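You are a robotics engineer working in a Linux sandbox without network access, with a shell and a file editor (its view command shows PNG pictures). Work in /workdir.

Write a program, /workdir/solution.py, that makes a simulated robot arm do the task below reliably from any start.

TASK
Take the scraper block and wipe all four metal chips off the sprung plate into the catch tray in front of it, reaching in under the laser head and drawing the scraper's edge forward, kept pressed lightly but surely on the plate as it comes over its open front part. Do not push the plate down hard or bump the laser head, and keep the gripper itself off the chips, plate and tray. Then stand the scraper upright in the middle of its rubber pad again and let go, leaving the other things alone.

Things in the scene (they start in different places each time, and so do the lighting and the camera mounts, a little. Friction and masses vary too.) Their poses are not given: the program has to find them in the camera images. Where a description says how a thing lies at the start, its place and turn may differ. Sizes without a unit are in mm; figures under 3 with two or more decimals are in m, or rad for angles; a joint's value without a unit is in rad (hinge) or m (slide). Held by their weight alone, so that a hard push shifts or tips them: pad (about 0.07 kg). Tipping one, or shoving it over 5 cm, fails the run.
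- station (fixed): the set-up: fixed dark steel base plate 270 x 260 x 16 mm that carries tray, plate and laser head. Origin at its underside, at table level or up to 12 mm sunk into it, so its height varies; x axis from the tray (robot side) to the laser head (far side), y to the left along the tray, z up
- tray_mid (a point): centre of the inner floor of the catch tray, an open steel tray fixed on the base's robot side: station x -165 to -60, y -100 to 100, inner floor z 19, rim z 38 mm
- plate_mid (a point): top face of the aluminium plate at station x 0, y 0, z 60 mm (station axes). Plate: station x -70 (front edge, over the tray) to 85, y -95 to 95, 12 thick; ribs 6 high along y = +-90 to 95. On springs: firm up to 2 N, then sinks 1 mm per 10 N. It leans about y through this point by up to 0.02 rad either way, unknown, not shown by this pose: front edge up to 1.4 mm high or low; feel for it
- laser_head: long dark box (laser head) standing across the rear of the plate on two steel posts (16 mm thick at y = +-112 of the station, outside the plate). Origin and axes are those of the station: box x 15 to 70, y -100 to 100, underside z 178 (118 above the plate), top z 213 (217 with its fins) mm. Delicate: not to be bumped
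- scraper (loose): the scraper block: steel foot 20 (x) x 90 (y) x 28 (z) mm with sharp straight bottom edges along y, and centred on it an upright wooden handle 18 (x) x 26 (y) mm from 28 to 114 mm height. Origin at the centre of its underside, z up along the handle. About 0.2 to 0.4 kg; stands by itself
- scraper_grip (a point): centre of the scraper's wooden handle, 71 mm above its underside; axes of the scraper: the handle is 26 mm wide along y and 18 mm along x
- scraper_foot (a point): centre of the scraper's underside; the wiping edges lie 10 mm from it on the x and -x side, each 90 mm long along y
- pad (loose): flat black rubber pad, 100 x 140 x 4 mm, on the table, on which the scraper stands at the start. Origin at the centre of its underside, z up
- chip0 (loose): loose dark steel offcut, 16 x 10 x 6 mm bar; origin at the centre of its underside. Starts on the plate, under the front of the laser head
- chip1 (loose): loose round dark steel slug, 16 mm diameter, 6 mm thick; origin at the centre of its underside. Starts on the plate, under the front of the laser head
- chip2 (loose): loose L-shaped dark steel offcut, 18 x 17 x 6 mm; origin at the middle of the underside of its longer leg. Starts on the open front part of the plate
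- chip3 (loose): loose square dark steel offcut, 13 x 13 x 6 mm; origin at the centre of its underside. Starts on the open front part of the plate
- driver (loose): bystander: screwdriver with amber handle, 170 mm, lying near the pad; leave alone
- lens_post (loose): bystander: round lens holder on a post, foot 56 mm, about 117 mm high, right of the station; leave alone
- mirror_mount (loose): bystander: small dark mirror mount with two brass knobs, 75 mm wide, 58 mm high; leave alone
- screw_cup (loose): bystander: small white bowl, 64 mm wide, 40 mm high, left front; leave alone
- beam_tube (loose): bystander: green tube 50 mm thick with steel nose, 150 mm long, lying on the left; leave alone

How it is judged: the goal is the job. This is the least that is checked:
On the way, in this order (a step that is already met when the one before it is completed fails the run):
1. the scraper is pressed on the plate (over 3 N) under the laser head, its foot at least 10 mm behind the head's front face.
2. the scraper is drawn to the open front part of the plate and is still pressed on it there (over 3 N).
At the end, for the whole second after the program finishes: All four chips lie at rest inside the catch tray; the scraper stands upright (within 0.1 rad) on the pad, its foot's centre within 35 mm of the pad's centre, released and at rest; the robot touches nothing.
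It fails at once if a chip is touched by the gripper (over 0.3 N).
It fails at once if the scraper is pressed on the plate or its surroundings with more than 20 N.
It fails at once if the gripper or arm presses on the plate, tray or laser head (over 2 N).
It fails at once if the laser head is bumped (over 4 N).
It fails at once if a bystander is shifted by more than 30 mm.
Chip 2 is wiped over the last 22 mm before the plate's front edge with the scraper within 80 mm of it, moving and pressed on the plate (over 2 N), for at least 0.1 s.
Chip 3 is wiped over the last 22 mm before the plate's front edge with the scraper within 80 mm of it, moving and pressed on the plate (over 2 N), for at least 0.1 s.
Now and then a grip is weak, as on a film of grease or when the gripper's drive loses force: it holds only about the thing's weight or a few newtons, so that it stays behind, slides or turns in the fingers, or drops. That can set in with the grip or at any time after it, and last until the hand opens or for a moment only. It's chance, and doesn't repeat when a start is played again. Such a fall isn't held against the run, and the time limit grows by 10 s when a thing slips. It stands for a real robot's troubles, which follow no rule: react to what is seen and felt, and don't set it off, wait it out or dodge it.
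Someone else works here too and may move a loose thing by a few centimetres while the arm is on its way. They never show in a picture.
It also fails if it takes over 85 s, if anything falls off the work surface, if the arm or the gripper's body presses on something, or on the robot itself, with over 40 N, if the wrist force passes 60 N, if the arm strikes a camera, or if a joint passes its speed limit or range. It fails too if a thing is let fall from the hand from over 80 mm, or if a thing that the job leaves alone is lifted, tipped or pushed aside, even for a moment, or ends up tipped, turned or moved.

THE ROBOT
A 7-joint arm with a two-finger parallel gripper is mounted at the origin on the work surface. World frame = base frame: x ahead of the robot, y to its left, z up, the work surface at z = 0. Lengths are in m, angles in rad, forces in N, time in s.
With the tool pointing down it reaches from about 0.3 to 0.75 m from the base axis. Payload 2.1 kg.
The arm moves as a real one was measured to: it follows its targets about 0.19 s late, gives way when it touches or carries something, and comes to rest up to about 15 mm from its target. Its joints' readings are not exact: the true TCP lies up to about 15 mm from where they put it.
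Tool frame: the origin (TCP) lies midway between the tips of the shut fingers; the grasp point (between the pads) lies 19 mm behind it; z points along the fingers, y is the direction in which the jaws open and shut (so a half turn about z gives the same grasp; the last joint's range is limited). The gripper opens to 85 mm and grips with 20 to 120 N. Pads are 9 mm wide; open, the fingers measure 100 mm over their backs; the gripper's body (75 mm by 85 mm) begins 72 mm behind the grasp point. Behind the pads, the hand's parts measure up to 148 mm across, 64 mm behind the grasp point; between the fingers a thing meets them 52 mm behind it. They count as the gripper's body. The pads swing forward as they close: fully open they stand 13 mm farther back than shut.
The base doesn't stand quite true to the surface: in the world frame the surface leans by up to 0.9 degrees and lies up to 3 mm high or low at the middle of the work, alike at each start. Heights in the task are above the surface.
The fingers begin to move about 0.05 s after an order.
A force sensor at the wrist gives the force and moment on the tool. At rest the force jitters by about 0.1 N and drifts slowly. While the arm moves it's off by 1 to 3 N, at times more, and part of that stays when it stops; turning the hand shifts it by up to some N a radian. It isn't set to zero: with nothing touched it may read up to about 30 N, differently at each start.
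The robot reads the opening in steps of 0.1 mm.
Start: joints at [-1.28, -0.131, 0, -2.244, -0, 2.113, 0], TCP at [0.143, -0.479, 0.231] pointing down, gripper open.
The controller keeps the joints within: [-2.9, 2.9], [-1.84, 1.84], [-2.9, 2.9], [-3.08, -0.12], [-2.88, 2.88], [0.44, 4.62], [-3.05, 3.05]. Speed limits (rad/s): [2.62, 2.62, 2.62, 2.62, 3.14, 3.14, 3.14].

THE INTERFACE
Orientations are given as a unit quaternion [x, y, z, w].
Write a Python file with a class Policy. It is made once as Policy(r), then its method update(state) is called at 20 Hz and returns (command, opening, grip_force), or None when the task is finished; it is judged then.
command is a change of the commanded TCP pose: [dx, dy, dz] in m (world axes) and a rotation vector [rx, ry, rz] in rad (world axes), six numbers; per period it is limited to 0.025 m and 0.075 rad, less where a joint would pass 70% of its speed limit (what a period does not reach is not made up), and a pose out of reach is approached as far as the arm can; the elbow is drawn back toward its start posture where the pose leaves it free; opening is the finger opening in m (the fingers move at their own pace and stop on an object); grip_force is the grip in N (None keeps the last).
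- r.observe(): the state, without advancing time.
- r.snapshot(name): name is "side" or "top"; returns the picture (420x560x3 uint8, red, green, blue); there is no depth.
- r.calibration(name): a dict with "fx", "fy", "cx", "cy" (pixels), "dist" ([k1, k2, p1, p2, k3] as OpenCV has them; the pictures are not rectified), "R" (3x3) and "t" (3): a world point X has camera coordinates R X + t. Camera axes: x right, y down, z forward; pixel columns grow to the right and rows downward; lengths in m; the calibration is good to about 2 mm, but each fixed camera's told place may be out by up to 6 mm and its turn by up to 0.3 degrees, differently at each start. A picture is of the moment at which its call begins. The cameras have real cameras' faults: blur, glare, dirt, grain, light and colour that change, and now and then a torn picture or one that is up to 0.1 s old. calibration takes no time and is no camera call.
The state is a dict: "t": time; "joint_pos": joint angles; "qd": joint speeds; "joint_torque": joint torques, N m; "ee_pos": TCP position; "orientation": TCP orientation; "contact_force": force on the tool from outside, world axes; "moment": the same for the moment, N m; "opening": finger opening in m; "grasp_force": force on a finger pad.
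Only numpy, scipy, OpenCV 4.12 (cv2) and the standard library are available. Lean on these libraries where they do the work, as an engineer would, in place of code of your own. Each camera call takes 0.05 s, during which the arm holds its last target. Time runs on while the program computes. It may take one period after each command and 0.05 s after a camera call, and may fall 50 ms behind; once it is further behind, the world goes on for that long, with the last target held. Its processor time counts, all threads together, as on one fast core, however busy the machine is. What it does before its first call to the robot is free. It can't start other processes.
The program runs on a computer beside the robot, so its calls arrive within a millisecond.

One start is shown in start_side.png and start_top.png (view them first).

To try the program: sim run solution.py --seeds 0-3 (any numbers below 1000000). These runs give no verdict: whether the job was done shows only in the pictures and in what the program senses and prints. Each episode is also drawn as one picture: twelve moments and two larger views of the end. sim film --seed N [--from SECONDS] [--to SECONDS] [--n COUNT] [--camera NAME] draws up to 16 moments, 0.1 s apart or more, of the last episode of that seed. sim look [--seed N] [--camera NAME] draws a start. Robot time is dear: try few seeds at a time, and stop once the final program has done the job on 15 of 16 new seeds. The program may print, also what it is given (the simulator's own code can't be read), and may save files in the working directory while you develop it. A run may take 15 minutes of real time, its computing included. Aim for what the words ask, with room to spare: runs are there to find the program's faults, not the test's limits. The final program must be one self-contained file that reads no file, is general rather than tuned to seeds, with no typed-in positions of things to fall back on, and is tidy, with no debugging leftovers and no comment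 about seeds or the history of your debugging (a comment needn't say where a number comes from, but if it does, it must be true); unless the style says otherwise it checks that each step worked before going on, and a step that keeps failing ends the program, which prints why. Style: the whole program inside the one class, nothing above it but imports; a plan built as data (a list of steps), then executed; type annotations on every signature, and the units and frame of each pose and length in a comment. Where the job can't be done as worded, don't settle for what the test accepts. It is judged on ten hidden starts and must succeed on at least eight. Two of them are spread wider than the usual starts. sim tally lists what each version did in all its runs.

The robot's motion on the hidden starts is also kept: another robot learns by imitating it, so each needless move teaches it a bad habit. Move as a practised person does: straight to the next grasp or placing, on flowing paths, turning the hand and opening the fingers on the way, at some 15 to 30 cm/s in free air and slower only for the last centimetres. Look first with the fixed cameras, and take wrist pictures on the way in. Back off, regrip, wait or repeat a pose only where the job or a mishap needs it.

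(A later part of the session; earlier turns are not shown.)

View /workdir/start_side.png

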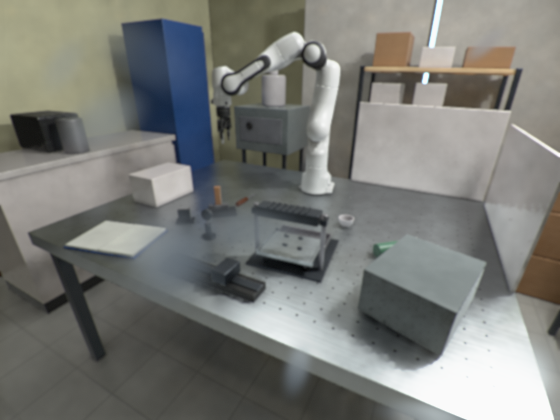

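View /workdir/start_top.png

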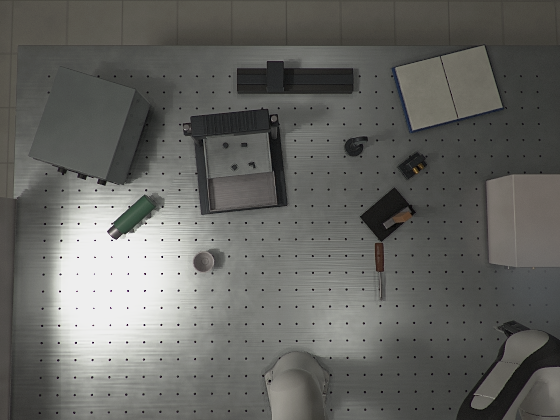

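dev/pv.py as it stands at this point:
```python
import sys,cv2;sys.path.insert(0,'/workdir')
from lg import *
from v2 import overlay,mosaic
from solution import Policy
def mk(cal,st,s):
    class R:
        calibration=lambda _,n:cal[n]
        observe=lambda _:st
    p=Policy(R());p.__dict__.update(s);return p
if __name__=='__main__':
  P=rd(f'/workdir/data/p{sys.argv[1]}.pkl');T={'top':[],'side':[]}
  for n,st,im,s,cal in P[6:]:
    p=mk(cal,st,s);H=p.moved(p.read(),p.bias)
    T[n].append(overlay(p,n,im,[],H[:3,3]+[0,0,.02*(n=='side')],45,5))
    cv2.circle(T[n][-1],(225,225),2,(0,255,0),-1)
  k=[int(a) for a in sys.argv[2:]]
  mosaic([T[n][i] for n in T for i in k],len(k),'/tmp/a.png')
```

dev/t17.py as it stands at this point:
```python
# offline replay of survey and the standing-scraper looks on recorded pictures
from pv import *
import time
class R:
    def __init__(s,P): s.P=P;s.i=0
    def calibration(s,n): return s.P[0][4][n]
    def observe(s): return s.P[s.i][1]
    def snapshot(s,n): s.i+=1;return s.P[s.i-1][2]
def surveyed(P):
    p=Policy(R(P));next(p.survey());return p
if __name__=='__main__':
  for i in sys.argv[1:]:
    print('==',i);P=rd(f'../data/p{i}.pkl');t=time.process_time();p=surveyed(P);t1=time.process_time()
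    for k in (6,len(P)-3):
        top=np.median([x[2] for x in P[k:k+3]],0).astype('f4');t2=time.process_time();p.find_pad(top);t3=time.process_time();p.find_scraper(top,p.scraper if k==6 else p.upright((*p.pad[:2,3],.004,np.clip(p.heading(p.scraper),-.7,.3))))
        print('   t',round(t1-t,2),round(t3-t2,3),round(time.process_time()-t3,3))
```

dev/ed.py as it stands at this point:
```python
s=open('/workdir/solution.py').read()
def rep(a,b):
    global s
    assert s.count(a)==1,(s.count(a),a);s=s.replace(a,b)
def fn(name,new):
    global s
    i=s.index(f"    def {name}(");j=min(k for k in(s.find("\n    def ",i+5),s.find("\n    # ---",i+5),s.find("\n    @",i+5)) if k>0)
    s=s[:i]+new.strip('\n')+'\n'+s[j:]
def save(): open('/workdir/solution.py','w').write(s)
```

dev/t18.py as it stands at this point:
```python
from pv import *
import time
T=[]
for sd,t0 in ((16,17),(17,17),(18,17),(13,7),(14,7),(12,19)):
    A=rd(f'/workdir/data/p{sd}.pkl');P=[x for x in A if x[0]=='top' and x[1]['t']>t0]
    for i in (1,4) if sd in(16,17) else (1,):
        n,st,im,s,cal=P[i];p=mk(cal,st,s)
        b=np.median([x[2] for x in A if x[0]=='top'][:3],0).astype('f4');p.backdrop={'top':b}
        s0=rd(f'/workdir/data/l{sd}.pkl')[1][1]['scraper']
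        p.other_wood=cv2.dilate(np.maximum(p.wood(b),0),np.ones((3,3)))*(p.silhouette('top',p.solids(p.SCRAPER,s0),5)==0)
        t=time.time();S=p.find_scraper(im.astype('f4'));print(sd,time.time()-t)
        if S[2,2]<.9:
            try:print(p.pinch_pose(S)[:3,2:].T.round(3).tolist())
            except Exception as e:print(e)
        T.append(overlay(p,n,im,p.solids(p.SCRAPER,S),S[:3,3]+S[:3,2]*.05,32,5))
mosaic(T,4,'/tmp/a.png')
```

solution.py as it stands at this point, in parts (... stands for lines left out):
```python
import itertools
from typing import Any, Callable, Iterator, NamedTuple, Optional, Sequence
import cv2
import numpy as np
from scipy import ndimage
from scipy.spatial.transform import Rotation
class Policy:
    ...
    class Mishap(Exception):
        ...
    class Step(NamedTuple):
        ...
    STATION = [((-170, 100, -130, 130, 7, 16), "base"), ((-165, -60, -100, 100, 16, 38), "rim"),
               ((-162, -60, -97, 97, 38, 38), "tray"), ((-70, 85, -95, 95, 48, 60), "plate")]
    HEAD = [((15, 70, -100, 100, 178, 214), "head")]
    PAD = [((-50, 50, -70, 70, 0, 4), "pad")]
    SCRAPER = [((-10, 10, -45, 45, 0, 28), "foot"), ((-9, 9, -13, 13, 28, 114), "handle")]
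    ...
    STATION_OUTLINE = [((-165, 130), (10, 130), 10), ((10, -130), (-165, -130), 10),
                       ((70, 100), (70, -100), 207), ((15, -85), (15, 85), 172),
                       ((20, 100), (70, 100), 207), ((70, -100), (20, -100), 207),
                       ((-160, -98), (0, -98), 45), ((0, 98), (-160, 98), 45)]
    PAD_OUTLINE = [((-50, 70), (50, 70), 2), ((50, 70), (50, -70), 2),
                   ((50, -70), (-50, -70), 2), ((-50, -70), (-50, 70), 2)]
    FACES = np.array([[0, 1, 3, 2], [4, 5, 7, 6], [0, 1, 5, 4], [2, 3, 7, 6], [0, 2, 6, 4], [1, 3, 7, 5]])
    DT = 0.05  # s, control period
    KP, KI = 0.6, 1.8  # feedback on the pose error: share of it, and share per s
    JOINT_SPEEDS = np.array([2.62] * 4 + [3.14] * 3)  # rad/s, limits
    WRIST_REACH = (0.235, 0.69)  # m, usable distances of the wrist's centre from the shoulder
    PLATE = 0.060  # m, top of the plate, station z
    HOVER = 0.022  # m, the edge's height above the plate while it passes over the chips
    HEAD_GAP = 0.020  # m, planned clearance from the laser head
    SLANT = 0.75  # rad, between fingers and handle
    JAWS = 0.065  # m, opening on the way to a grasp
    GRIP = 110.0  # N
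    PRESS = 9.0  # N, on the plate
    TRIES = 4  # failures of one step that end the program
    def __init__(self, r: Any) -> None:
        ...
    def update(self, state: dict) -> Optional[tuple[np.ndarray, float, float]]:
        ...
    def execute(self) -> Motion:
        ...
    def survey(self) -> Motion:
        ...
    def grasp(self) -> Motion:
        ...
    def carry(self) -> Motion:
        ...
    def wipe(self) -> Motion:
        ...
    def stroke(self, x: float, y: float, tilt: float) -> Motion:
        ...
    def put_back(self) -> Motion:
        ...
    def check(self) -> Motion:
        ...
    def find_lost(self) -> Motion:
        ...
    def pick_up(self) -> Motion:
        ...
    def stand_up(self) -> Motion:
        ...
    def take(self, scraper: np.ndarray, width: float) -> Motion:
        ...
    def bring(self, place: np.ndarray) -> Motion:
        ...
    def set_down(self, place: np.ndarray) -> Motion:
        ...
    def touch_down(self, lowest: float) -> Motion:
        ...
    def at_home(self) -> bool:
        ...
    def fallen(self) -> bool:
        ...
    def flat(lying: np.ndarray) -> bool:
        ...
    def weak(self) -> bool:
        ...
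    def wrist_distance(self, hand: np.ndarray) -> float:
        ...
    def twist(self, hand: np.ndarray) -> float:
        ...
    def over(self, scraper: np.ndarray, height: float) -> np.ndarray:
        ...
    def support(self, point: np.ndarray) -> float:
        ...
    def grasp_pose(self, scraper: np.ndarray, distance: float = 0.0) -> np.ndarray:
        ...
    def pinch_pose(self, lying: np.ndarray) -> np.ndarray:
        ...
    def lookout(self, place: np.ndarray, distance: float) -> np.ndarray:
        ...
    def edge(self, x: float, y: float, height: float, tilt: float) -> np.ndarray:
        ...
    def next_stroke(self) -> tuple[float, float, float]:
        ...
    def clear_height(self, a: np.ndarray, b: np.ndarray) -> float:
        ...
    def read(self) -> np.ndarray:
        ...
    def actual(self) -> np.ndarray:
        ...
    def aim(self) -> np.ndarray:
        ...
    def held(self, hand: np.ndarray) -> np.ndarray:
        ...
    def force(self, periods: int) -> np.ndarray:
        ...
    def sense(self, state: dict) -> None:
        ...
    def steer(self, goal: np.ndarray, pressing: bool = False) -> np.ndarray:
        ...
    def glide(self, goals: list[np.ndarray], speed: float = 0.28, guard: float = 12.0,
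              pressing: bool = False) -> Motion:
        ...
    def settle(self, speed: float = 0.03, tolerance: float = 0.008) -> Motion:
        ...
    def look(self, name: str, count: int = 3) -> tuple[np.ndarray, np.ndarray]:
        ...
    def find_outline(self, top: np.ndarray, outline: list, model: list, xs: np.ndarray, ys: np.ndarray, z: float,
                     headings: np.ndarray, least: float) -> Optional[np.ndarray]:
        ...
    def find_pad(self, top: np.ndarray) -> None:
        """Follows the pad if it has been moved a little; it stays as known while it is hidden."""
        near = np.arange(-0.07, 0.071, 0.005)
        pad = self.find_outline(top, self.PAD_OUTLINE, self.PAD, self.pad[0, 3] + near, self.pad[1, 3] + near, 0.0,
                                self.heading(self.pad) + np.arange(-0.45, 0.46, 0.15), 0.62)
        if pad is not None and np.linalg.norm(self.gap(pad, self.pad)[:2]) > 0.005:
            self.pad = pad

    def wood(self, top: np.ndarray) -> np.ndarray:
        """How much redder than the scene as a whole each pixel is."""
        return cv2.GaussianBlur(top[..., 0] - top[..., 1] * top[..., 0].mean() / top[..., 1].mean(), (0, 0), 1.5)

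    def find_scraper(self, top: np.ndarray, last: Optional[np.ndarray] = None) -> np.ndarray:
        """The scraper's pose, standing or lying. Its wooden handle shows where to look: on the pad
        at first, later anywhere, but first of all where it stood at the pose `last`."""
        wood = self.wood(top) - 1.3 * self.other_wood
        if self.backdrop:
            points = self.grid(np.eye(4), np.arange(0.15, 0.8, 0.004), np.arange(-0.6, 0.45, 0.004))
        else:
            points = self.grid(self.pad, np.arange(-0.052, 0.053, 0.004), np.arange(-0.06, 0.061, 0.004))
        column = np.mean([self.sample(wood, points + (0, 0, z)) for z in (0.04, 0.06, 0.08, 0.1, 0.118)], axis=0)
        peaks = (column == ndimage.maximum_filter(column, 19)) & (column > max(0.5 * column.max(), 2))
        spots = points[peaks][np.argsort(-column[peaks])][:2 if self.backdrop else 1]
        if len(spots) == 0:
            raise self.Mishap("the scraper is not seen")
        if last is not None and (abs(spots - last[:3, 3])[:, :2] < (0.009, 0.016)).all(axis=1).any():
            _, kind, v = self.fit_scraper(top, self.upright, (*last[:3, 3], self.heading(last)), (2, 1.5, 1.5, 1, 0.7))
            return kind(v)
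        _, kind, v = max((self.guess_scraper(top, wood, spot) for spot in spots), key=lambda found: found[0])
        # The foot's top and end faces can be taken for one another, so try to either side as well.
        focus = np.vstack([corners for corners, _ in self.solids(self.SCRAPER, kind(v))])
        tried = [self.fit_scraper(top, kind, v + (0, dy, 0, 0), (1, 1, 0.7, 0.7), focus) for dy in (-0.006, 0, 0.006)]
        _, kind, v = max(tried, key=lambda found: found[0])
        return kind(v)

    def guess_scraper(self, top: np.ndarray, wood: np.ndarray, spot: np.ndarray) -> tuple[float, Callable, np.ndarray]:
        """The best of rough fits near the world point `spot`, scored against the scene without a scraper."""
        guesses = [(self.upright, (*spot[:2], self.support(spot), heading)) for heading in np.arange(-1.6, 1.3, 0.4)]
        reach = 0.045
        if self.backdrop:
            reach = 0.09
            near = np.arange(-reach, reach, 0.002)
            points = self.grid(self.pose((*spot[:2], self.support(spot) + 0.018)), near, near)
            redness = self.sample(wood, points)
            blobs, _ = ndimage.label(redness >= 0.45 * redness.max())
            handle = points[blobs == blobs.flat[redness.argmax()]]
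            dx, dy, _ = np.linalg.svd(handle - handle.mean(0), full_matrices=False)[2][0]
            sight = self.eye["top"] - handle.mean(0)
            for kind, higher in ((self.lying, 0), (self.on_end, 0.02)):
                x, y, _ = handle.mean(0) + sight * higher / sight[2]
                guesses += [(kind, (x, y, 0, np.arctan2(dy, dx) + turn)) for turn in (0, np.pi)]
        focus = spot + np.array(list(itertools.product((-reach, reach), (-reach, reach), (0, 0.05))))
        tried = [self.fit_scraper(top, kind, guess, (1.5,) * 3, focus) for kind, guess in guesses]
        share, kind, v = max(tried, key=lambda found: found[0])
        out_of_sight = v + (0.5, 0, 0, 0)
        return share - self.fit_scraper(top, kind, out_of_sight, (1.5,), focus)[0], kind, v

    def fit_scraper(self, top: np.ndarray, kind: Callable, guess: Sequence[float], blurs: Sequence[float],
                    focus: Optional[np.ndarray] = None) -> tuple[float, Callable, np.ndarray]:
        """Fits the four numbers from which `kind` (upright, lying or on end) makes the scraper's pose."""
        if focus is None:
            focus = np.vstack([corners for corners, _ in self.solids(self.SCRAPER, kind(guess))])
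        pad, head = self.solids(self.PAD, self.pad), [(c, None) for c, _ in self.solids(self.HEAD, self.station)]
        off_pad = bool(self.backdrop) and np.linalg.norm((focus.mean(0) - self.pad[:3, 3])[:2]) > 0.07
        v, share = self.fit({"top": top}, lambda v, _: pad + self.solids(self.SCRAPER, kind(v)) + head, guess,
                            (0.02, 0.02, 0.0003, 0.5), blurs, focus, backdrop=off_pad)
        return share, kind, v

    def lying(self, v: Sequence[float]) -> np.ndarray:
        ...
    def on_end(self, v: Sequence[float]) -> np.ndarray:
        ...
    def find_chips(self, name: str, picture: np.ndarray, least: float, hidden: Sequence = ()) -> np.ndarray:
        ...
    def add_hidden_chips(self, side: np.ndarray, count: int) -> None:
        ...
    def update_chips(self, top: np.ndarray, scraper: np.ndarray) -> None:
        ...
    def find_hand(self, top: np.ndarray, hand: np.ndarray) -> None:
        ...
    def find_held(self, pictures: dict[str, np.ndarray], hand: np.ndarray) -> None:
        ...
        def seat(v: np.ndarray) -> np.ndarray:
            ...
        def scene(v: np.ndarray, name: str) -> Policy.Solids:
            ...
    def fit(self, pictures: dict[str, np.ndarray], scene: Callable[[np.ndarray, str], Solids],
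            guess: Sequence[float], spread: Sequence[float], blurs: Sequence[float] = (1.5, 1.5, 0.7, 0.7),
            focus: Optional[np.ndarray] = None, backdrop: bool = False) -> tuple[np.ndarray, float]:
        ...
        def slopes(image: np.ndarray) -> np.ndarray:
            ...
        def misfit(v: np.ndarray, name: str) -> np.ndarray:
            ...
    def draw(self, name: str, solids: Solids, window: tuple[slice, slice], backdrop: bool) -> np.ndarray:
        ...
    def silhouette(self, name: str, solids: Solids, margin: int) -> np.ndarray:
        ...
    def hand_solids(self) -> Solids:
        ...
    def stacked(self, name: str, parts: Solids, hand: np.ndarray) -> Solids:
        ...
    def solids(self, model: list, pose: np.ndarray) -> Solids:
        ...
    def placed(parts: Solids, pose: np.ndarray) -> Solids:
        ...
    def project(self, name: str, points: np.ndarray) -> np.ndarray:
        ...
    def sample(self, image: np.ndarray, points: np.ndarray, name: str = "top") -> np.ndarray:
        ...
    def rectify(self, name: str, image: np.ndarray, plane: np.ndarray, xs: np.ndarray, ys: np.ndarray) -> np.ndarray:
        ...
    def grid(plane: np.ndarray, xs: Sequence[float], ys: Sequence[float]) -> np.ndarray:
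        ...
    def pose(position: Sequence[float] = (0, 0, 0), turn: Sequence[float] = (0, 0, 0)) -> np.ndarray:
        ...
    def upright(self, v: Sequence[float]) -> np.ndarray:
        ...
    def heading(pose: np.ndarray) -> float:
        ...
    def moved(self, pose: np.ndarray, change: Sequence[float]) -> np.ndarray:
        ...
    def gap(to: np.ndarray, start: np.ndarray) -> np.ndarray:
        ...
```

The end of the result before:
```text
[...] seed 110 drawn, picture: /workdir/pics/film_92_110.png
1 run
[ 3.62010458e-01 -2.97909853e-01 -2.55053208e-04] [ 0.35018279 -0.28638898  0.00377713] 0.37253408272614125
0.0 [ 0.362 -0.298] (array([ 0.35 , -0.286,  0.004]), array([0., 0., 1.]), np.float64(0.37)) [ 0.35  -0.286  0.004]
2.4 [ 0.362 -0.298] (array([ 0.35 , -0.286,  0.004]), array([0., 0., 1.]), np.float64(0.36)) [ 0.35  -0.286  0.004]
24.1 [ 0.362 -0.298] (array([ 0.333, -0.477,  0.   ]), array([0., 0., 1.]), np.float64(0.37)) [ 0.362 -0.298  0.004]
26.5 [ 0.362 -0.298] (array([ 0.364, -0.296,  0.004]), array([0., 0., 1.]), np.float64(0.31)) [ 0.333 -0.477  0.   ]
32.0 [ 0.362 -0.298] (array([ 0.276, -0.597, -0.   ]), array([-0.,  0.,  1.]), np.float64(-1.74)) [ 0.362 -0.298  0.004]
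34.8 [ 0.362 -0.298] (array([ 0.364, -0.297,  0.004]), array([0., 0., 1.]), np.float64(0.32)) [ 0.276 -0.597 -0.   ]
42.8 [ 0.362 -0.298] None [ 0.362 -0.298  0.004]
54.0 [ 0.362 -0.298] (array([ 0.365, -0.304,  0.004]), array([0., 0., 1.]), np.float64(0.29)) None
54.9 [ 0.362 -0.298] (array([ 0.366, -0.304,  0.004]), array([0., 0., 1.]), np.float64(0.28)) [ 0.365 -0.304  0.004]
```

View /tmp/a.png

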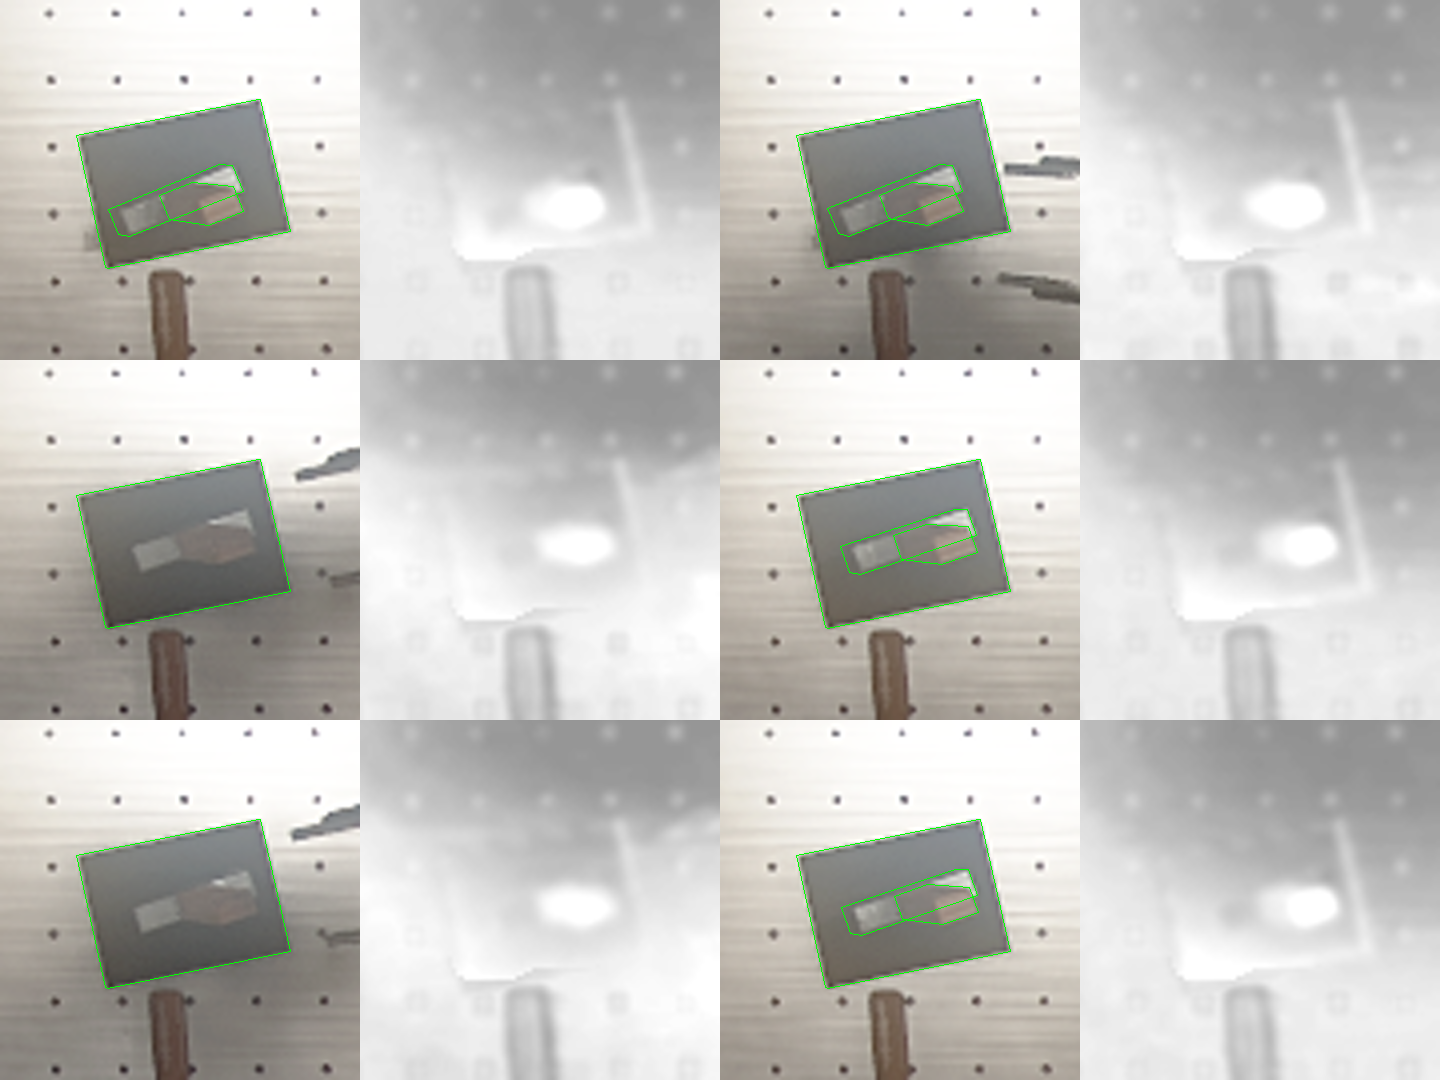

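```bash
cd /workdir/dev; cat > t21.py <<'E'
from pv import *
from scipy import ndimage
def old(p,t): return cv2.GaussianBlur(t[...,0]-t[...,1]*t[...,0].mean()/t[...,1].mean(),(0,0),1.5)
def hat(p,t):
    w=cv2.morphologyEx(old(p,t),cv2.MORPH_TOPHAT,np.ones((19,19)));return w-np.median(w)
def lg_(p,t):
    b=cv2.GaussianBlur(t,(0,0),1.5)+25
    w=cv2.morphologyEx(100*np.log(b[...,0]/b[...,1]),cv2.MORPH_TOPHAT,np.ones((19,19)));return w-np.median(w)
for s in [110,103]+list(range(24)):
    P=rd(f'../data/p{s}.pkl');L=rd(f'../data/l{s}.pkl');S0=L[1][1];p=mk(P[0][4],P[0][1],S0);b=np.median([x[2] for x in P[:3]],0).astype('f4')
    el=p.silhouette('top',p.solids(p.SCRAPER,S0['scraper']),5)==0
    pts=p.grid(np.eye(4),np.arange(.15,.8,.004),np.arange(-.6,.45,.004));out=[]
    k110=[i for i,x in enumerate(P) if 24<x[1]['t']][:1] if s==110 else []
    for f in (old,hat,lg_):
        ow=cv2.dilate(np.maximum(f(p,b),0),np.ones((3,3)))*el;o=[]
        for k,tr in ((6,S0['scraper']),((k110+[len(P)-3])[0],S0['pad'])):
            t=np.median([x[2] for x in P[k:k+3]],0).astype('f4');w=f(p,t)-1.3*ow
            c=np.mean([p.sample(w,pts+(0,0,z)) for z in(.04,.06,.08,.1,.118)],0);d=np.linalg.norm((pts-tr[:3,3])[...,:2],axis=-1)
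            o.append(f'{c[d<.02].max():5.1f}/{c[d>.06].max():4.1f}')
        out.append(' '.join(o))
    print(f'{s:3d}',' | '.join(out))
E
OMP_NUM_THREADS=1 python3 t21.py
```

```text
110   7.9/ 5.3   2.2/ 4.7 |  11.0/ 2.8   5.9/ 4.7 |  10.1/ 3.4   6.8/ 4.9
103  19.9/17.7  17.9/14.2 |  15.7/12.1  15.7/ 8.3 |  17.1/20.9  18.6/16.4
  0  21.6/ 4.5  21.7/ 4.9 |  19.7/ 3.3  20.1/ 3.8 |  21.4/ 6.8  22.8/ 7.5
  1  28.6/ 5.0  29.8/ 4.2 |  28.0/ 3.9  28.9/ 4.0 |  24.6/ 7.9  24.6/ 7.6
  2  25.6/ 3.9  25.5/ 4.1 |  24.6/ 3.8  25.1/ 3.9 |  27.0/ 6.9  27.8/ 6.6
  3  20.8/10.7  21.2/10.3 |  21.1/ 6.5  21.3/ 5.7 |  22.5/10.4  22.4/ 9.6
  4  21.0/12.4  22.9/13.4 |  14.9/10.2  18.5/ 9.8 |  16.0/16.3  18.3/17.8
  5  23.6/ 6.6  22.7/ 6.6 |  23.8/ 3.4  22.9/ 3.5 |  21.3/ 6.9  21.0/ 6.7
  6  21.7/ 3.2  23.8/ 2.2 |  20.1/ 3.5  23.7/ 2.8 |  23.6/ 6.7  26.8/ 7.1
  7  22.8/ 4.3  22.4/ 4.2 |  22.2/ 2.9  21.8/ 3.2 |  21.5/ 2.9  21.6/ 3.3
  8  16.6/ 4.3  18.9/ 5.0 |  14.7/ 4.7  17.2/ 4.7 |  16.7/ 7.2  18.2/ 7.4
  9  31.1/ 4.9  31.1/ 5.3 |  32.8/ 4.6  31.9/ 4.6 |  26.4/ 4.5  25.8/ 6.5
 10  21.8/ 2.1  21.9/ 1.7 |  21.0/ 1.9  21.4/ 1.9 |  23.6/ 2.8  23.8/ 2.3
 11  34.6/ 2.6  34.3/ 3.6 |  37.2/ 2.9  37.8/ 2.8 |  19.8/ 2.1  20.4/ 2.3
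 12  21.3/ 3.5  22.4/ 4.1 |  22.4/ 7.9  22.3/ 7.8 |  21.8/ 3.8  21.9/ 4.6
 13  17.8/ 3.3  18.8/ 3.8 |  18.2/ 2.4  18.9/ 3.1 |  23.4/ 4.4  23.7/ 5.1
 14  21.7/ 5.0  20.6/ 5.3 |  21.2/ 3.2  20.2/ 3.1 |  19.1/ 3.1  18.9/ 2.5
 15  16.3/ 1.9  15.2/ 2.2 |  18.7/ 4.4  18.6/ 4.0 |  15.6/ 2.7  14.8/ 2.6
 16  24.1/ 3.2  27.0/ 5.4 |  24.5/ 5.3  25.6/ 6.3 |  22.0/ 3.4  20.6/ 6.7
 17  11.6/ 4.5  10.8/ 4.5 |  13.1/ 3.0  12.0/ 3.1 |  13.0/ 3.6  11.9/ 4.2
 18  27.3/ 4.7  31.8/ 4.9 |  26.6/ 3.6  31.3/ 4.6 |  22.1/ 3.1  23.5/ 4.0
 19  13.9/ 2.9  11.8/ 2.8 |  12.5/ 3.3  10.6/ 3.6 |  13.4/ 3.9  12.4/ 2.6
 20  23.7/ 4.0  21.5/ 4.9 |  23.8/ 3.3  21.4/ 3.3 |  22.7/ 3.2  21.9/ 3.6
 21  27.1/ 3.5  27.5/ 2.4 |  26.3/ 2.8  27.0/ 3.1 |  25.3/ 3.0  25.6/ 2.8
 22  23.4/ 6.1  26.0/ 5.9 |  22.8/ 3.1  25.4/ 3.5 |  24.1/ 3.6  25.0/ 4.0
 23  16.1/ 7.7  16.6/ 8.2 |  11.8/ 9.4  11.7/10.0 |  10.6/12.6  10.6/14.9
```

```bash
cd /workdir/dev; cat > t22.py <<'E'
from t17 import *
for s in [110,103]+list(range(24)):
    P=rd(f'../data/p{s}.pkl');p=surveyed(P);o=[p.scraper]
    cnt=[0];g=p.guess_scraper
    def gg(*a): cnt[0]+=1;return g(*a)
    p.guess_scraper=gg
    for k in (6,([i for i,x in enumerate(P) if 24<x[1]['t']][0] if s==110 else len(P)-3)):
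        top=np.median([x[2] for x in P[k:k+3]],0).astype('f4')
        o.append(p.find_scraper(top,p.scraper if k==6 else p.upright((*p.pad[:2,3],.004,np.clip(p.heading(p.scraper),-.7,.3)))))
    n=cnt[0];o.append(p.find_scraper(top))
    print(s,n,*[f'{(S[:2,3]-p.pad[:2,3])[0]*1e3:5.1f} {(S[:2,3]-p.pad[:2,3])[1]*1e3:5.1f} {p.heading(S):5.2f} {S[2,2]:.0f} |' for S in o])
E
OMP_NUM_THREADS=1 python3 t22.py > /tmp/o1 & sleep 3; OMP_NUM_THREADS=1 python3 - <<'E'
from ed import *
fn('wood','''
    def wood(self, top: np.ndarray) -> np.ndarray:
        """How much redder than its surroundings each pixel is; broad casts of colour drop out."""
        red = cv2.GaussianBlur(top[..., 0] - top[..., 1] * top[..., 0].mean() / top[..., 1].mean(), (0, 0), 1.5)
        red = cv2.morphologyEx(red, cv2.MORPH_TOPHAT, np.ones((19, 19)))
        return red - np.median(red[::4, ::4])
''')
rep('''(column > max(0.5 * column.max(), 2))
        spots = points[peaks][np.argsort(-column[peaks])][:2 if self.backdrop else 1]
''','''(column > max(0.3 * column.max(), 2.5))
        spots = points[peaks][np.argsort(-column[peaks])]
''')
rep('''        _, kind, v = max((self.guess_scraper(top, wood, spot) for spot in spots), key=lambda found: found[0])
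''','''        tried = [self.guess_scraper(top, wood, spot) for spot in spots[:2 if self.backdrop else 1]]
        _, kind, v = max(tried, key=lambda found: found[0])
''')
save()
E
OMP_NUM_THREADS=1 python3 t22.py > /tmp/o2; wait; paste /tmp/o1 /tmp/o2; OMP_NUM_THREADS=1 python3 t18.py
```

```text
110 2 -11.8  11.5  0.37 1 | -11.7  11.8  0.36 1 | -29.2 -179.3  0.37 1 | -29.2 -179.3  0.37 1 |	110 0 -11.8  11.5  0.37 1 | -11.7  11.8  0.36 1 |   2.6   2.1  0.31 1 | -29.4 -180.4  0.36 1 |
103 0   3.8   0.8  0.44 1 |   3.7   0.7  0.45 1 |   3.1   0.5  0.30 1 | -318.8  11.4  1.79 -0 |	103 0   3.8   0.8  0.44 1 |   3.7   0.7  0.45 1 |   3.1   0.5  0.30 1 |  22.2 -69.2  0.28 -0 |
0 0   2.4   1.6 -0.24 1 |   2.4   1.7 -0.24 1 |   1.7   4.0 -0.22 1 |   1.8   4.0 -0.22 1 |	0 0   2.4   1.6 -0.24 1 |   2.4   1.7 -0.24 1 |   1.7   4.0 -0.22 1 |   1.8   4.0 -0.22 1 |
1 0  -7.6 -12.4 -0.19 1 |  -7.4 -12.4 -0.18 1 |   0.2   4.6 -0.17 1 |   0.6   5.0 -0.15 1 |	1 0  -7.6 -12.4 -0.19 1 |  -7.4 -12.4 -0.18 1 |   0.2   4.6 -0.17 1 |   0.6   5.0 -0.15 1 |
2 0  -5.7   6.7 -0.28 1 |  -5.8   6.2 -0.27 1 |   0.6   2.0 -0.28 1 |   1.0   4.2 -0.28 1 |	2 0  -5.7   6.7 -0.28 1 |  -5.8   6.2 -0.27 1 |   0.6   2.0 -0.28 1 |   1.0   4.2 -0.28 1 |
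3 0 -14.5  -3.2  0.49 1 | -14.5  -3.0  0.49 1 |   2.5   2.1  0.31 1 |   2.5   2.2  0.31 1 |	3 0 -14.5  -3.2  0.49 1 | -14.5  -3.0  0.49 1 |   2.5   2.1  0.31 1 |   2.5   2.2  0.31 1 |
4 0   2.7   0.3  0.53 1 |   2.6   0.4  0.52 1 |   1.4   4.2  0.31 1 |   1.5   4.1  0.32 1 |	4 0   9.5  -7.3  0.65 1 |   7.1  -5.4  0.58 1 |   1.4   4.2  0.31 1 | -308.6 -153.2 -1.92 0 |
5 0  -2.3   1.9  0.26 1 |  -2.7   2.3  0.25 1 |   1.0   1.7  0.25 1 |  -0.4   6.3  0.26 1 |	5 0  -2.3   1.9  0.26 1 |  -2.7   2.3  0.25 1 |   1.0   1.7  0.25 1 |  -0.4   6.3  0.26 1 |
6 0   6.5 -11.6  0.20 1 |   6.5 -11.9  0.19 1 |   1.0   2.6  0.20 1 |   0.9   2.5  0.20 1 |	6 0   6.5 -11.6  0.20 1 |   6.5 -11.9  0.19 1 |   1.0   2.6  0.20 1 |   0.9   2.5  0.20 1 |
7 0   6.3   1.7  0.21 1 |   6.4   1.7  0.21 1 |   2.5   6.3  0.21 1 |   2.2   6.2  0.19 1 |	7 0   6.3   1.7  0.21 1 |   6.4   1.7  0.21 1 |   2.5   6.3  0.21 1 |   2.2   6.2  0.19 1 |
8 0  -5.2  -8.2 -0.37 1 |  -5.1  -7.9 -0.36 1 |  -0.7  -0.0 -0.36 1 |  -0.8  -0.3 -0.36 1 |	8 0  -5.2  -8.2 -0.37 1 |  -5.1  -7.9 -0.36 1 |  -0.7  -0.0 -0.36 1 |  -0.8  -0.3 -0.36 1 |
9 0  12.1  10.0  0.09 1 |  12.3   9.7  0.10 1 |   0.7   2.6  0.08 1 |   0.3   2.2  0.06 1 |	9 0  12.1  10.0  0.09 1 |  12.3   9.7  0.10 1 |   0.7   2.6  0.08 1 |   0.3   2.2  0.06 1 |
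10 0  -1.9  -6.4 -0.20 1 |  -2.1  -6.5 -0.21 1 |   0.3   2.2 -0.18 1 |   0.5   2.2 -0.18 1 |	10 0  -1.9  -6.4 -0.20 1 |  -2.1  -6.5 -0.21 1 |   0.3   2.2 -0.18 1 |   0.5   2.2 -0.18 1 |
11 0 -10.3 -13.5 -0.09 1 | -10.6 -13.6 -0.10 1 |  -1.0   1.2 -0.08 1 |  -1.0   1.1 -0.08 1 |	11 0 -10.3 -13.5 -0.09 1 | -10.6 -13.6 -0.10 1 |  -1.0   1.2 -0.08 1 |  -1.0   1.1 -0.08 1 |
12 0  16.5   3.1 -0.12 1 |  16.3   3.2 -0.12 1 |   2.9  -1.8 -0.09 1 |   3.1  -2.0 -0.09 1 |	12 0  16.5   3.1 -0.12 1 |  16.3   3.2 -0.12 1 |   2.9  -1.8 -0.09 1 |  56.2 -169.9 -0.30 1 |
13 0  -8.3   5.8 -0.24 1 |  -8.2   6.3 -0.23 1 |   2.5   1.5 -0.14 1 |   2.0   3.4  0.30 1 |	13 0  -8.3   5.8 -0.24 1 |  -8.2   6.3 -0.23 1 |   2.5   1.5 -0.14 1 |   2.0   3.4  0.30 1 |
14 0 -17.8 -22.1  0.50 1 | -18.1 -21.9  0.50 1 |   1.0   1.9  0.28 1 |   1.8   1.7  0.29 1 |	14 0 -17.8 -22.1  0.50 1 | -18.1 -21.9  0.50 1 |   1.0   1.9  0.28 1 |   1.8   1.7  0.29 1 |
15 0  -4.7 -12.5 -0.02 1 |  -4.3 -12.7 -0.01 1 |   2.2   2.3 -0.12 1 |   2.4   1.7 -0.11 1 |	15 0  -4.7 -12.5 -0.02 1 |  -4.3 -12.7 -0.01 1 |   2.2   2.3 -0.12 1 |   2.4   1.7 -0.11 1 |
16 0 -12.6   7.4  0.23 1 | -13.8   7.7  0.20 1 |   2.0   2.5  0.04 1 |   3.5   2.9 -0.67 1 |	16 0 -12.6   7.4  0.23 1 | -13.8   7.7  0.20 1 |   2.0   2.5  0.04 1 |   3.5   2.9 -0.67 1 |
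17 0  17.1   1.5 -0.08 1 |  17.0   1.6 -0.08 1 |  -1.6   0.4 -0.10 1 |  -0.3   2.7 -0.67 1 |	17 0  17.1   1.5 -0.08 1 |  17.0   1.6 -0.08 1 |  -1.6   0.4 -0.10 1 |  -0.3   2.7 -0.67 1 |
18 0  11.1  -9.0  0.60 1 |  11.5  -9.6  0.60 1 |   0.4   4.6  0.30 1 |   0.4   4.6  0.30 1 |	18 0  11.1  -9.0  0.60 1 |  11.5  -9.6  0.60 1 |   0.4   4.6  0.30 1 |   0.4   4.6  0.30 1 |
19 0 -13.4  -7.6 -0.22 1 | -13.7  -7.1 -0.22 1 |  -1.2  -3.0 -0.22 1 |  -1.1  -3.1 -0.22 1 |	19 0 -13.4  -7.6 -0.22 1 | -13.7  -7.1 -0.22 1 |  -1.2  -3.0 -0.22 1 |  42.3 -157.3 -0.34 1 |
20 0   4.2  -1.0 -0.05 1 |   3.8  -0.8 -0.06 1 |  -4.0  -2.5 -0.01 1 |   1.4  -1.8  0.21 1 |	20 0   4.2  -1.0 -0.05 1 |   3.8  -0.8 -0.06 1 |  -4.0  -2.5 -0.01 1 |   1.4  -1.8  0.21 1 |
21 0  11.2  -0.6 -0.46 1 |  11.4  -0.5 -0.46 1 |   2.5  -2.3 -0.31 1 |   2.3  -1.3  0.30 1 |	21 0  11.2  -0.6 -0.46 1 |  11.4  -0.5 -0.46 1 |   2.5  -2.3 -0.31 1 |   2.3  -1.3  0.30 1 |
22 0   2.2  12.7  0.46 1 |   2.2  13.1  0.45 1 |   2.0   1.3  0.29 1 |   2.2   1.3  0.29 1 |	22 0   2.2  12.7  0.46 1 |   2.2  13.1  0.45 1 |   2.0   1.3  0.29 1 |   2.2   1.3  0.29 1 |
23 0   4.8  -2.4 -0.27 1 |   4.6  -2.4 -0.27 1 |   0.7  -1.5 -0.26 1 |   0.8  -1.7 -0.26 1 |	23 0   4.8  -2.4 -0.27 1 |   4.6  -2.4 -0.27 1 |   0.7  -1.5 -0.26 1 |  43.2 -170.3 -0.11 1 |
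16 0.6377806663513184
[[0.055, -0.653, -0.756], [0.5, -0.166, 0.028]]
16 0.5735955238342285
17 0.6235659122467041
[[-0.195, -0.702, -0.685], [0.429, -0.082, 0.023]]
17 0.581171989440918
18 0.6663792133331299
[[0.177, 0.027, -0.984], [0.357, -0.081, 0.007]]
13 0.6716969013214111
[[-0.472, 0.338, -0.814], [0.58, -0.117, 0.007]]
14 0.6762850284576416
[[-0.308, -0.127, -0.943], [0.625, -0.318, 0.011]]
12 1.1709709167480469
```

```bash
cd /workdir/dev; python3 - <<'E'
s=open('t21.py').read()
s=s.replace("for s in [110","""def med(p,t,k=5,n=(56,42)):
    w=old(p,t);return w-cv2.resize(cv2.medianBlur(cv2.resize(w,n,interpolation=cv2.INTER_AREA),k),(560,420))
def med2(p,t): return med(p,t,5,(80,60))
def med3(p,t): return med(p,t,5,(28,21))
for s in [110""").replace("(old,hat,lg_)","(old,med2,med,med3)")
open('t21.py','w').write(s)
E
OMP_NUM_THREADS=1 python3 t21.py
```

```text
110   7.9/ 5.3   2.2/ 4.7 |  10.6/ 2.4   5.3/ 3.8 |  11.3/ 2.4   5.2/ 3.9 |  11.4/ 2.3   5.1/ 4.1
103  19.9/17.7  17.9/14.2 |  15.7/ 9.6  16.1/ 6.7 |  18.2/11.1  17.6/ 8.6 |  20.0/14.3  17.5/10.6
  0  21.6/ 4.5  21.7/ 4.9 |  18.6/ 2.0  18.7/ 2.2 |  19.1/ 2.7  19.4/ 2.9 |  20.5/ 3.0  20.6/ 3.3
  1  28.6/ 5.0  29.8/ 4.2 |  27.7/ 2.6  28.5/ 2.3 |  28.9/ 4.1  29.6/ 3.9 |  29.7/ 5.2  31.0/ 4.7
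  2  25.6/ 3.9  25.5/ 4.1 |  24.0/ 3.0  24.3/ 3.6 |  24.4/ 3.7  24.9/ 4.1 |  25.6/ 4.0  25.5/ 4.2
  3  20.8/10.7  21.2/10.3 |  20.7/ 5.3  20.7/ 5.2 |  21.3/ 5.9  21.9/ 5.7 |  22.0/ 6.8  22.5/ 6.4
  4  21.0/12.4  22.9/13.4 |  13.8/10.4  14.3/ 9.6 |  16.4/10.8  17.6/10.7 |  19.2/11.9  20.7/12.2
  5  23.6/ 6.6  22.7/ 6.6 |  23.5/ 4.1  22.9/ 4.2 |  24.4/ 4.4  23.7/ 5.3 |  25.4/ 5.2  24.7/ 5.7
  6  21.7/ 3.2  23.8/ 2.2 |  20.3/ 2.4  22.6/ 2.1 |  21.2/ 2.5  23.1/ 2.0 |  21.8/ 3.4  23.8/ 2.3
  7  22.8/ 4.3  22.4/ 4.2 |  21.6/ 2.0  21.0/ 2.1 |  22.0/ 2.2  21.6/ 2.0 |  22.9/ 2.8  22.7/ 2.4
  8  16.6/ 4.3  18.9/ 5.0 |  14.6/ 3.5  16.6/ 3.5 |  16.1/ 4.4  18.0/ 3.9 |  17.5/ 5.0  19.7/ 4.5
  9  31.1/ 4.9  31.1/ 5.3 |  29.7/ 2.8  29.5/ 3.6 |  29.1/ 3.2  28.5/ 3.6 |  28.0/ 3.0  28.2/ 2.9
 10  21.8/ 2.1  21.9/ 1.7 |  20.6/ 1.2  20.8/ 1.0 |  21.0/ 1.5  21.1/ 1.2 |  21.6/ 1.9  21.8/ 1.5
 11  34.6/ 2.6  34.3/ 3.6 |  35.0/ 1.8  35.3/ 2.0 |  34.8/ 1.8  34.7/ 2.3 |  34.6/ 2.3  34.2/ 3.0
 12  21.3/ 3.5  22.4/ 4.1 |  20.0/ 6.4  20.8/ 5.9 |  20.5/ 5.6  21.4/ 6.1 |  21.4/ 4.4  22.5/ 3.9
 13  17.8/ 3.3  18.8/ 3.8 |  17.4/ 1.8  18.8/ 1.8 |  17.8/ 1.9  18.9/ 2.5 |  18.1/ 1.9  19.2/ 2.8
 14  21.7/ 5.0  20.6/ 5.3 |  21.4/ 2.2  20.0/ 2.5 |  21.9/ 2.7  20.9/ 2.5 |  22.4/ 3.8  21.5/ 3.1
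 15  16.3/ 1.9  15.2/ 2.2 |  17.9/ 2.2  17.3/ 2.3 |  18.9/ 2.4  18.1/ 2.7 |  20.0/ 2.3  19.9/ 2.4
 16  24.1/ 3.2  27.0/ 5.4 |  23.4/ 2.9  26.2/ 4.1 |  23.5/ 3.2  27.7/ 4.5 |  24.0/ 3.8  27.3/ 4.8
 17  11.6/ 4.5  10.8/ 4.5 |  12.5/ 2.8  11.5/ 2.1 |  12.4/ 2.5  11.9/ 2.5 |  12.5/ 2.5  11.6/ 3.4
 18  27.3/ 4.7  31.8/ 4.9 |  26.2/ 3.0  30.3/ 2.6 |  26.4/ 2.8  30.8/ 2.8 |  27.0/ 3.1  31.5/ 3.5
 19  13.9/ 2.9  11.8/ 2.8 |  12.6/ 2.6  10.6/ 2.7 |  13.5/ 2.9  11.3/ 2.7 |  14.4/ 3.1  12.2/ 2.0
 20  23.7/ 4.0  21.5/ 4.9 |  23.5/ 1.8  21.0/ 2.1 |  23.7/ 1.9  21.1/ 2.5 |  24.0/ 2.7  21.5/ 3.1
 21  27.1/ 3.5  27.5/ 2.4 |  26.1/ 3.4  26.6/ 2.2 |  26.1/ 3.3  26.6/ 2.4 |  26.1/ 3.4  26.5/ 2.5
 22  23.4/ 6.1  26.0/ 5.9 |  22.5/ 3.8  24.9/ 3.5 |  23.8/ 4.7  26.6/ 4.6 |  24.9/ 5.9  27.5/ 5.2
 23  16.1/ 7.7  16.6/ 8.2 |  10.5/ 7.0  10.9/ 8.2 |  12.3/ 8.0  12.9/ 8.2 |  14.3/ 8.6  14.8/ 9.1
```

```bash
cd /workdir/dev; OMP_NUM_THREADS=1 python3 - <<'E'
from ed import *
fn('wood','''
    def wood(self, top: np.ndarray) -> np.ndarray:
        """How much redder than its wider surroundings each pixel is; broad casts of colour drop out."""
        red = cv2.GaussianBlur(top[..., 0] - top[..., 1] * top[..., 0].mean() / top[..., 1].mean(), (0, 0), 1.5)
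        cast = cv2.medianBlur(cv2.resize(red, (28, 21), interpolation=cv2.INTER_AREA), 5)
        return red - cv2.resize(cast, red.shape[::-1])
''')
rep('''        spots = points[peaks][np.argsort(-column[peaks])]
''','''        spots = points[peaks]
''')
rep('''        tried = [self.guess_scraper(top, wood, spot) for spot in spots[:2 if self.backdrop else 1]]
        _, kind, v = max(tried, key=lambda found: found[0])
''','''        kind, v = self.guess_scraper(top, wood, spots[column[peaks].argmax()])
''')
rep('''-> tuple[float, Callable, np.ndarray]:
        """The best of rough fits near the world point `spot`, scored against the scene without a scraper."""''','''-> tuple[Callable, np.ndarray]:
        """The best of rough fits near the world point `spot`: a kind of pose, and its numbers."""''')
rep('''        share, kind, v = max(tried, key=lambda found: found[0])
        out_of_sight = v + (0.5, 0, 0, 0)
        return share - self.fit_scraper(top, kind, out_of_sight, (1.5,), focus)[0], kind, v
''','''        return max(tried, key=lambda found: found[0])[1:]
''')
save()
E
OMP_NUM_THREADS=1 python3 t22.py > /tmp/o2; paste /tmp/o1 /tmp/o2;OMP_NUM_THREADS=1 python3 t18.py
```

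```text
110 2 -11.8  11.5  0.37 1 | -11.7  11.8  0.36 1 | -29.2 -179.3  0.37 1 | -29.2 -179.3  0.37 1 |	110 0 -11.8  11.5  0.37 1 | -11.7  11.8  0.36 1 |   2.6   2.1  0.31 1 |   2.6   2.2  0.31 1 |
103 0   3.8   0.8  0.44 1 |   3.7   0.7  0.45 1 |   3.1   0.5  0.30 1 | -318.8  11.4  1.79 -0 |	103 0   3.8   0.8  0.44 1 |   3.7   0.7  0.45 1 |   3.1   0.5  0.30 1 |   2.9   0.5  0.30 1 |
0 0   2.4   1.6 -0.24 1 |   2.4   1.7 -0.24 1 |   1.7   4.0 -0.22 1 |   1.8   4.0 -0.22 1 |	0 0   2.4   1.6 -0.24 1 |   2.4   1.7 -0.24 1 |   1.7   4.0 -0.22 1 |   1.8   4.0 -0.22 1 |
1 0  -7.6 -12.4 -0.19 1 |  -7.4 -12.4 -0.18 1 |   0.2   4.6 -0.17 1 |   0.6   5.0 -0.15 1 |	1 0  -7.6 -12.4 -0.19 1 |  -7.4 -12.4 -0.18 1 |   0.2   4.6 -0.17 1 |   0.6   5.0 -0.15 1 |
2 0  -5.7   6.7 -0.28 1 |  -5.8   6.2 -0.27 1 |   0.6   2.0 -0.28 1 |   1.0   4.2 -0.28 1 |	2 0  -5.7   6.7 -0.28 1 |  -5.8   6.2 -0.27 1 |   0.6   2.0 -0.28 1 |   1.0   4.2 -0.28 1 |
3 0 -14.5  -3.2  0.49 1 | -14.5  -3.0  0.49 1 |   2.5   2.1  0.31 1 |   2.5   2.2  0.31 1 |	3 0 -14.5  -3.2  0.49 1 | -14.5  -3.0  0.49 1 |   2.5   2.1  0.31 1 |   2.5   2.2  0.31 1 |
4 0   2.7   0.3  0.53 1 |   2.6   0.4  0.52 1 |   1.4   4.2  0.31 1 |   1.5   4.1  0.32 1 |	4 0   2.7   0.3  0.53 1 |   2.6   0.4  0.52 1 |   1.4   4.2  0.31 1 |   1.5   4.1  0.32 1 |
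5 0  -2.3   1.9  0.26 1 |  -2.7   2.3  0.25 1 |   1.0   1.7  0.25 1 |  -0.4   6.3  0.26 1 |	5 0  -2.3   1.9  0.26 1 |  -2.7   2.3  0.25 1 |   1.0   1.7  0.25 1 |  -0.5   6.1  0.26 1 |
6 0   6.5 -11.6  0.20 1 |   6.5 -11.9  0.19 1 |   1.0   2.6  0.20 1 |   0.9   2.5  0.20 1 |	6 0   6.5 -11.6  0.20 1 |   6.5 -11.9  0.19 1 |   1.0   2.6  0.20 1 |   0.9   2.5  0.20 1 |
7 0   6.3   1.7  0.21 1 |   6.4   1.7  0.21 1 |   2.5   6.3  0.21 1 |   2.2   6.2  0.19 1 |	7 0   6.3   1.7  0.21 1 |   6.4   1.7  0.21 1 |   2.5   6.3  0.21 1 |   2.2   6.2  0.19 1 |
8 0  -5.2  -8.2 -0.37 1 |  -5.1  -7.9 -0.36 1 |  -0.7  -0.0 -0.36 1 |  -0.8  -0.3 -0.36 1 |	8 0  -5.2  -8.2 -0.37 1 |  -5.1  -7.9 -0.36 1 |  -0.7  -0.0 -0.36 1 |  -0.8  -0.3 -0.36 1 |
9 0  12.1  10.0  0.09 1 |  12.3   9.7  0.10 1 |   0.7   2.6  0.08 1 |   0.3   2.2  0.06 1 |	9 0  12.1  10.0  0.09 1 |  12.3   9.7  0.10 1 |   0.7   2.6  0.08 1 |   0.3   2.2  0.06 1 |
10 0  -1.9  -6.4 -0.20 1 |  -2.1  -6.5 -0.21 1 |   0.3   2.2 -0.18 1 |   0.5   2.2 -0.18 1 |	10 0  -1.9  -6.4 -0.20 1 |  -2.1  -6.5 -0.21 1 |   0.3   2.2 -0.18 1 |   0.5   2.2 -0.18 1 |
11 0 -10.3 -13.5 -0.09 1 | -10.6 -13.6 -0.10 1 |  -1.0   1.2 -0.08 1 |  -1.0   1.1 -0.08 1 |	11 0 -10.3 -13.5 -0.09 1 | -10.6 -13.6 -0.10 1 |  -1.0   1.2 -0.08 1 |  -1.0   1.1 -0.08 1 |
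12 0  16.5   3.1 -0.12 1 |  16.3   3.2 -0.12 1 |   2.9  -1.8 -0.09 1 |   3.1  -2.0 -0.09 1 |	12 0  16.5   3.1 -0.12 1 |  16.3   3.2 -0.12 1 |   2.9  -1.8 -0.09 1 |   3.1  -2.0 -0.09 1 |
13 0  -8.3   5.8 -0.24 1 |  -8.2   6.3 -0.23 1 |   2.5   1.5 -0.14 1 |   2.0   3.4  0.30 1 |	13 0  -8.3   5.8 -0.24 1 |  -8.2   6.3 -0.23 1 |   2.5   1.5 -0.14 1 |   2.0   3.4  0.30 1 |
14 0 -17.8 -22.1  0.50 1 | -18.1 -21.9  0.50 1 |   1.0   1.9  0.28 1 |   1.8   1.7  0.29 1 |	14 0 -17.8 -22.1  0.50 1 | -18.1 -21.9  0.50 1 |   1.0   1.9  0.28 1 |   1.8   1.7  0.29 1 |
15 0  -4.7 -12.5 -0.02 1 |  -4.3 -12.7 -0.01 1 |   2.2   2.3 -0.12 1 |   2.4   1.7 -0.11 1 |	15 0  -4.7 -12.5 -0.02 1 |  -4.3 -12.7 -0.01 1 |   2.2   2.3 -0.12 1 |   2.4   1.7 -0.11 1 |
16 0 -12.6   7.4  0.23 1 | -13.8   7.7  0.20 1 |   2.0   2.5  0.04 1 |   3.5   2.9 -0.67 1 |	16 0 -12.6   7.4  0.23 1 | -13.8   7.7  0.20 1 |   2.0   2.5  0.04 1 |   3.5   2.9 -0.67 1 |
17 0  17.1   1.5 -0.08 1 |  17.0   1.6 -0.08 1 |  -1.6   0.4 -0.10 1 |  -0.3   2.7 -0.67 1 |	17 0  17.1   1.5 -0.08 1 |  17.0   1.6 -0.08 1 |  -1.6   0.4 -0.10 1 |  -0.3   2.7 -0.67 1 |
18 0  11.1  -9.0  0.60 1 |  11.5  -9.6  0.60 1 |   0.4   4.6  0.30 1 |   0.4   4.6  0.30 1 |	18 0  11.1  -9.0  0.60 1 |  11.5  -9.6  0.60 1 |   0.4   4.6  0.30 1 |   0.4   4.6  0.30 1 |
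19 0 -13.4  -7.6 -0.22 1 | -13.7  -7.1 -0.22 1 |  -1.2  -3.0 -0.22 1 |  -1.1  -3.1 -0.22 1 |	19 0 -13.4  -7.6 -0.22 1 | -13.7  -7.1 -0.22 1 |  -1.2  -3.0 -0.22 1 |  -1.1  -3.1 -0.22 1 |
20 0   4.2  -1.0 -0.05 1 |   3.8  -0.8 -0.06 1 |  -4.0  -2.5 -0.01 1 |   1.4  -1.8  0.21 1 |	20 0   4.2  -1.0 -0.05 1 |   3.8  -0.8 -0.06 1 |  -4.0  -2.5 -0.01 1 |   1.4  -1.8  0.21 1 |
21 0  11.2  -0.6 -0.46 1 |  11.4  -0.5 -0.46 1 |   2.5  -2.3 -0.31 1 |   2.3  -1.3  0.30 1 |	21 0  11.2  -0.6 -0.46 1 |  11.4  -0.5 -0.46 1 |   2.5  -2.3 -0.31 1 |   2.3  -1.3  0.30 1 |
22 0   2.2  12.7  0.46 1 |   2.2  13.1  0.45 1 |   2.0   1.3  0.29 1 |   2.2   1.3  0.29 1 |	22 0   2.2  12.7  0.46 1 |   2.2  13.1  0.45 1 |   2.0   1.3  0.29 1 |   2.2   1.3  0.29 1 |
23 0   4.8  -2.4 -0.27 1 |   4.6  -2.4 -0.27 1 |   0.7  -1.5 -0.26 1 |   0.8  -1.7 -0.26 1 |	23 0   4.8  -2.4 -0.27 1 |   4.6  -2.4 -0.27 1 |   0.7  -1.5 -0.26 1 |   0.8  -1.7 -0.26 1 |
16 0.6421012878417969
[[0.055, -0.653, -0.756], [0.5, -0.166, 0.028]]
16 0.5885069370269775
17 0.6614701747894287
[[-0.198, -0.701, -0.685], [0.429, -0.082, 0.023]]
17 0.5494158267974854
18 0.6220474243164062
[[0.177, 0.027, -0.984], [0.357, -0.081, 0.007]]
13 0.6281523704528809
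[[-0.474, 0.336, -0.814], [0.581, -0.116, 0.007]]
14 0.642554759979248
[[-0.308, -0.127, -0.943], [0.625, -0.318, 0.011]]
12 0.5799994468688965
```

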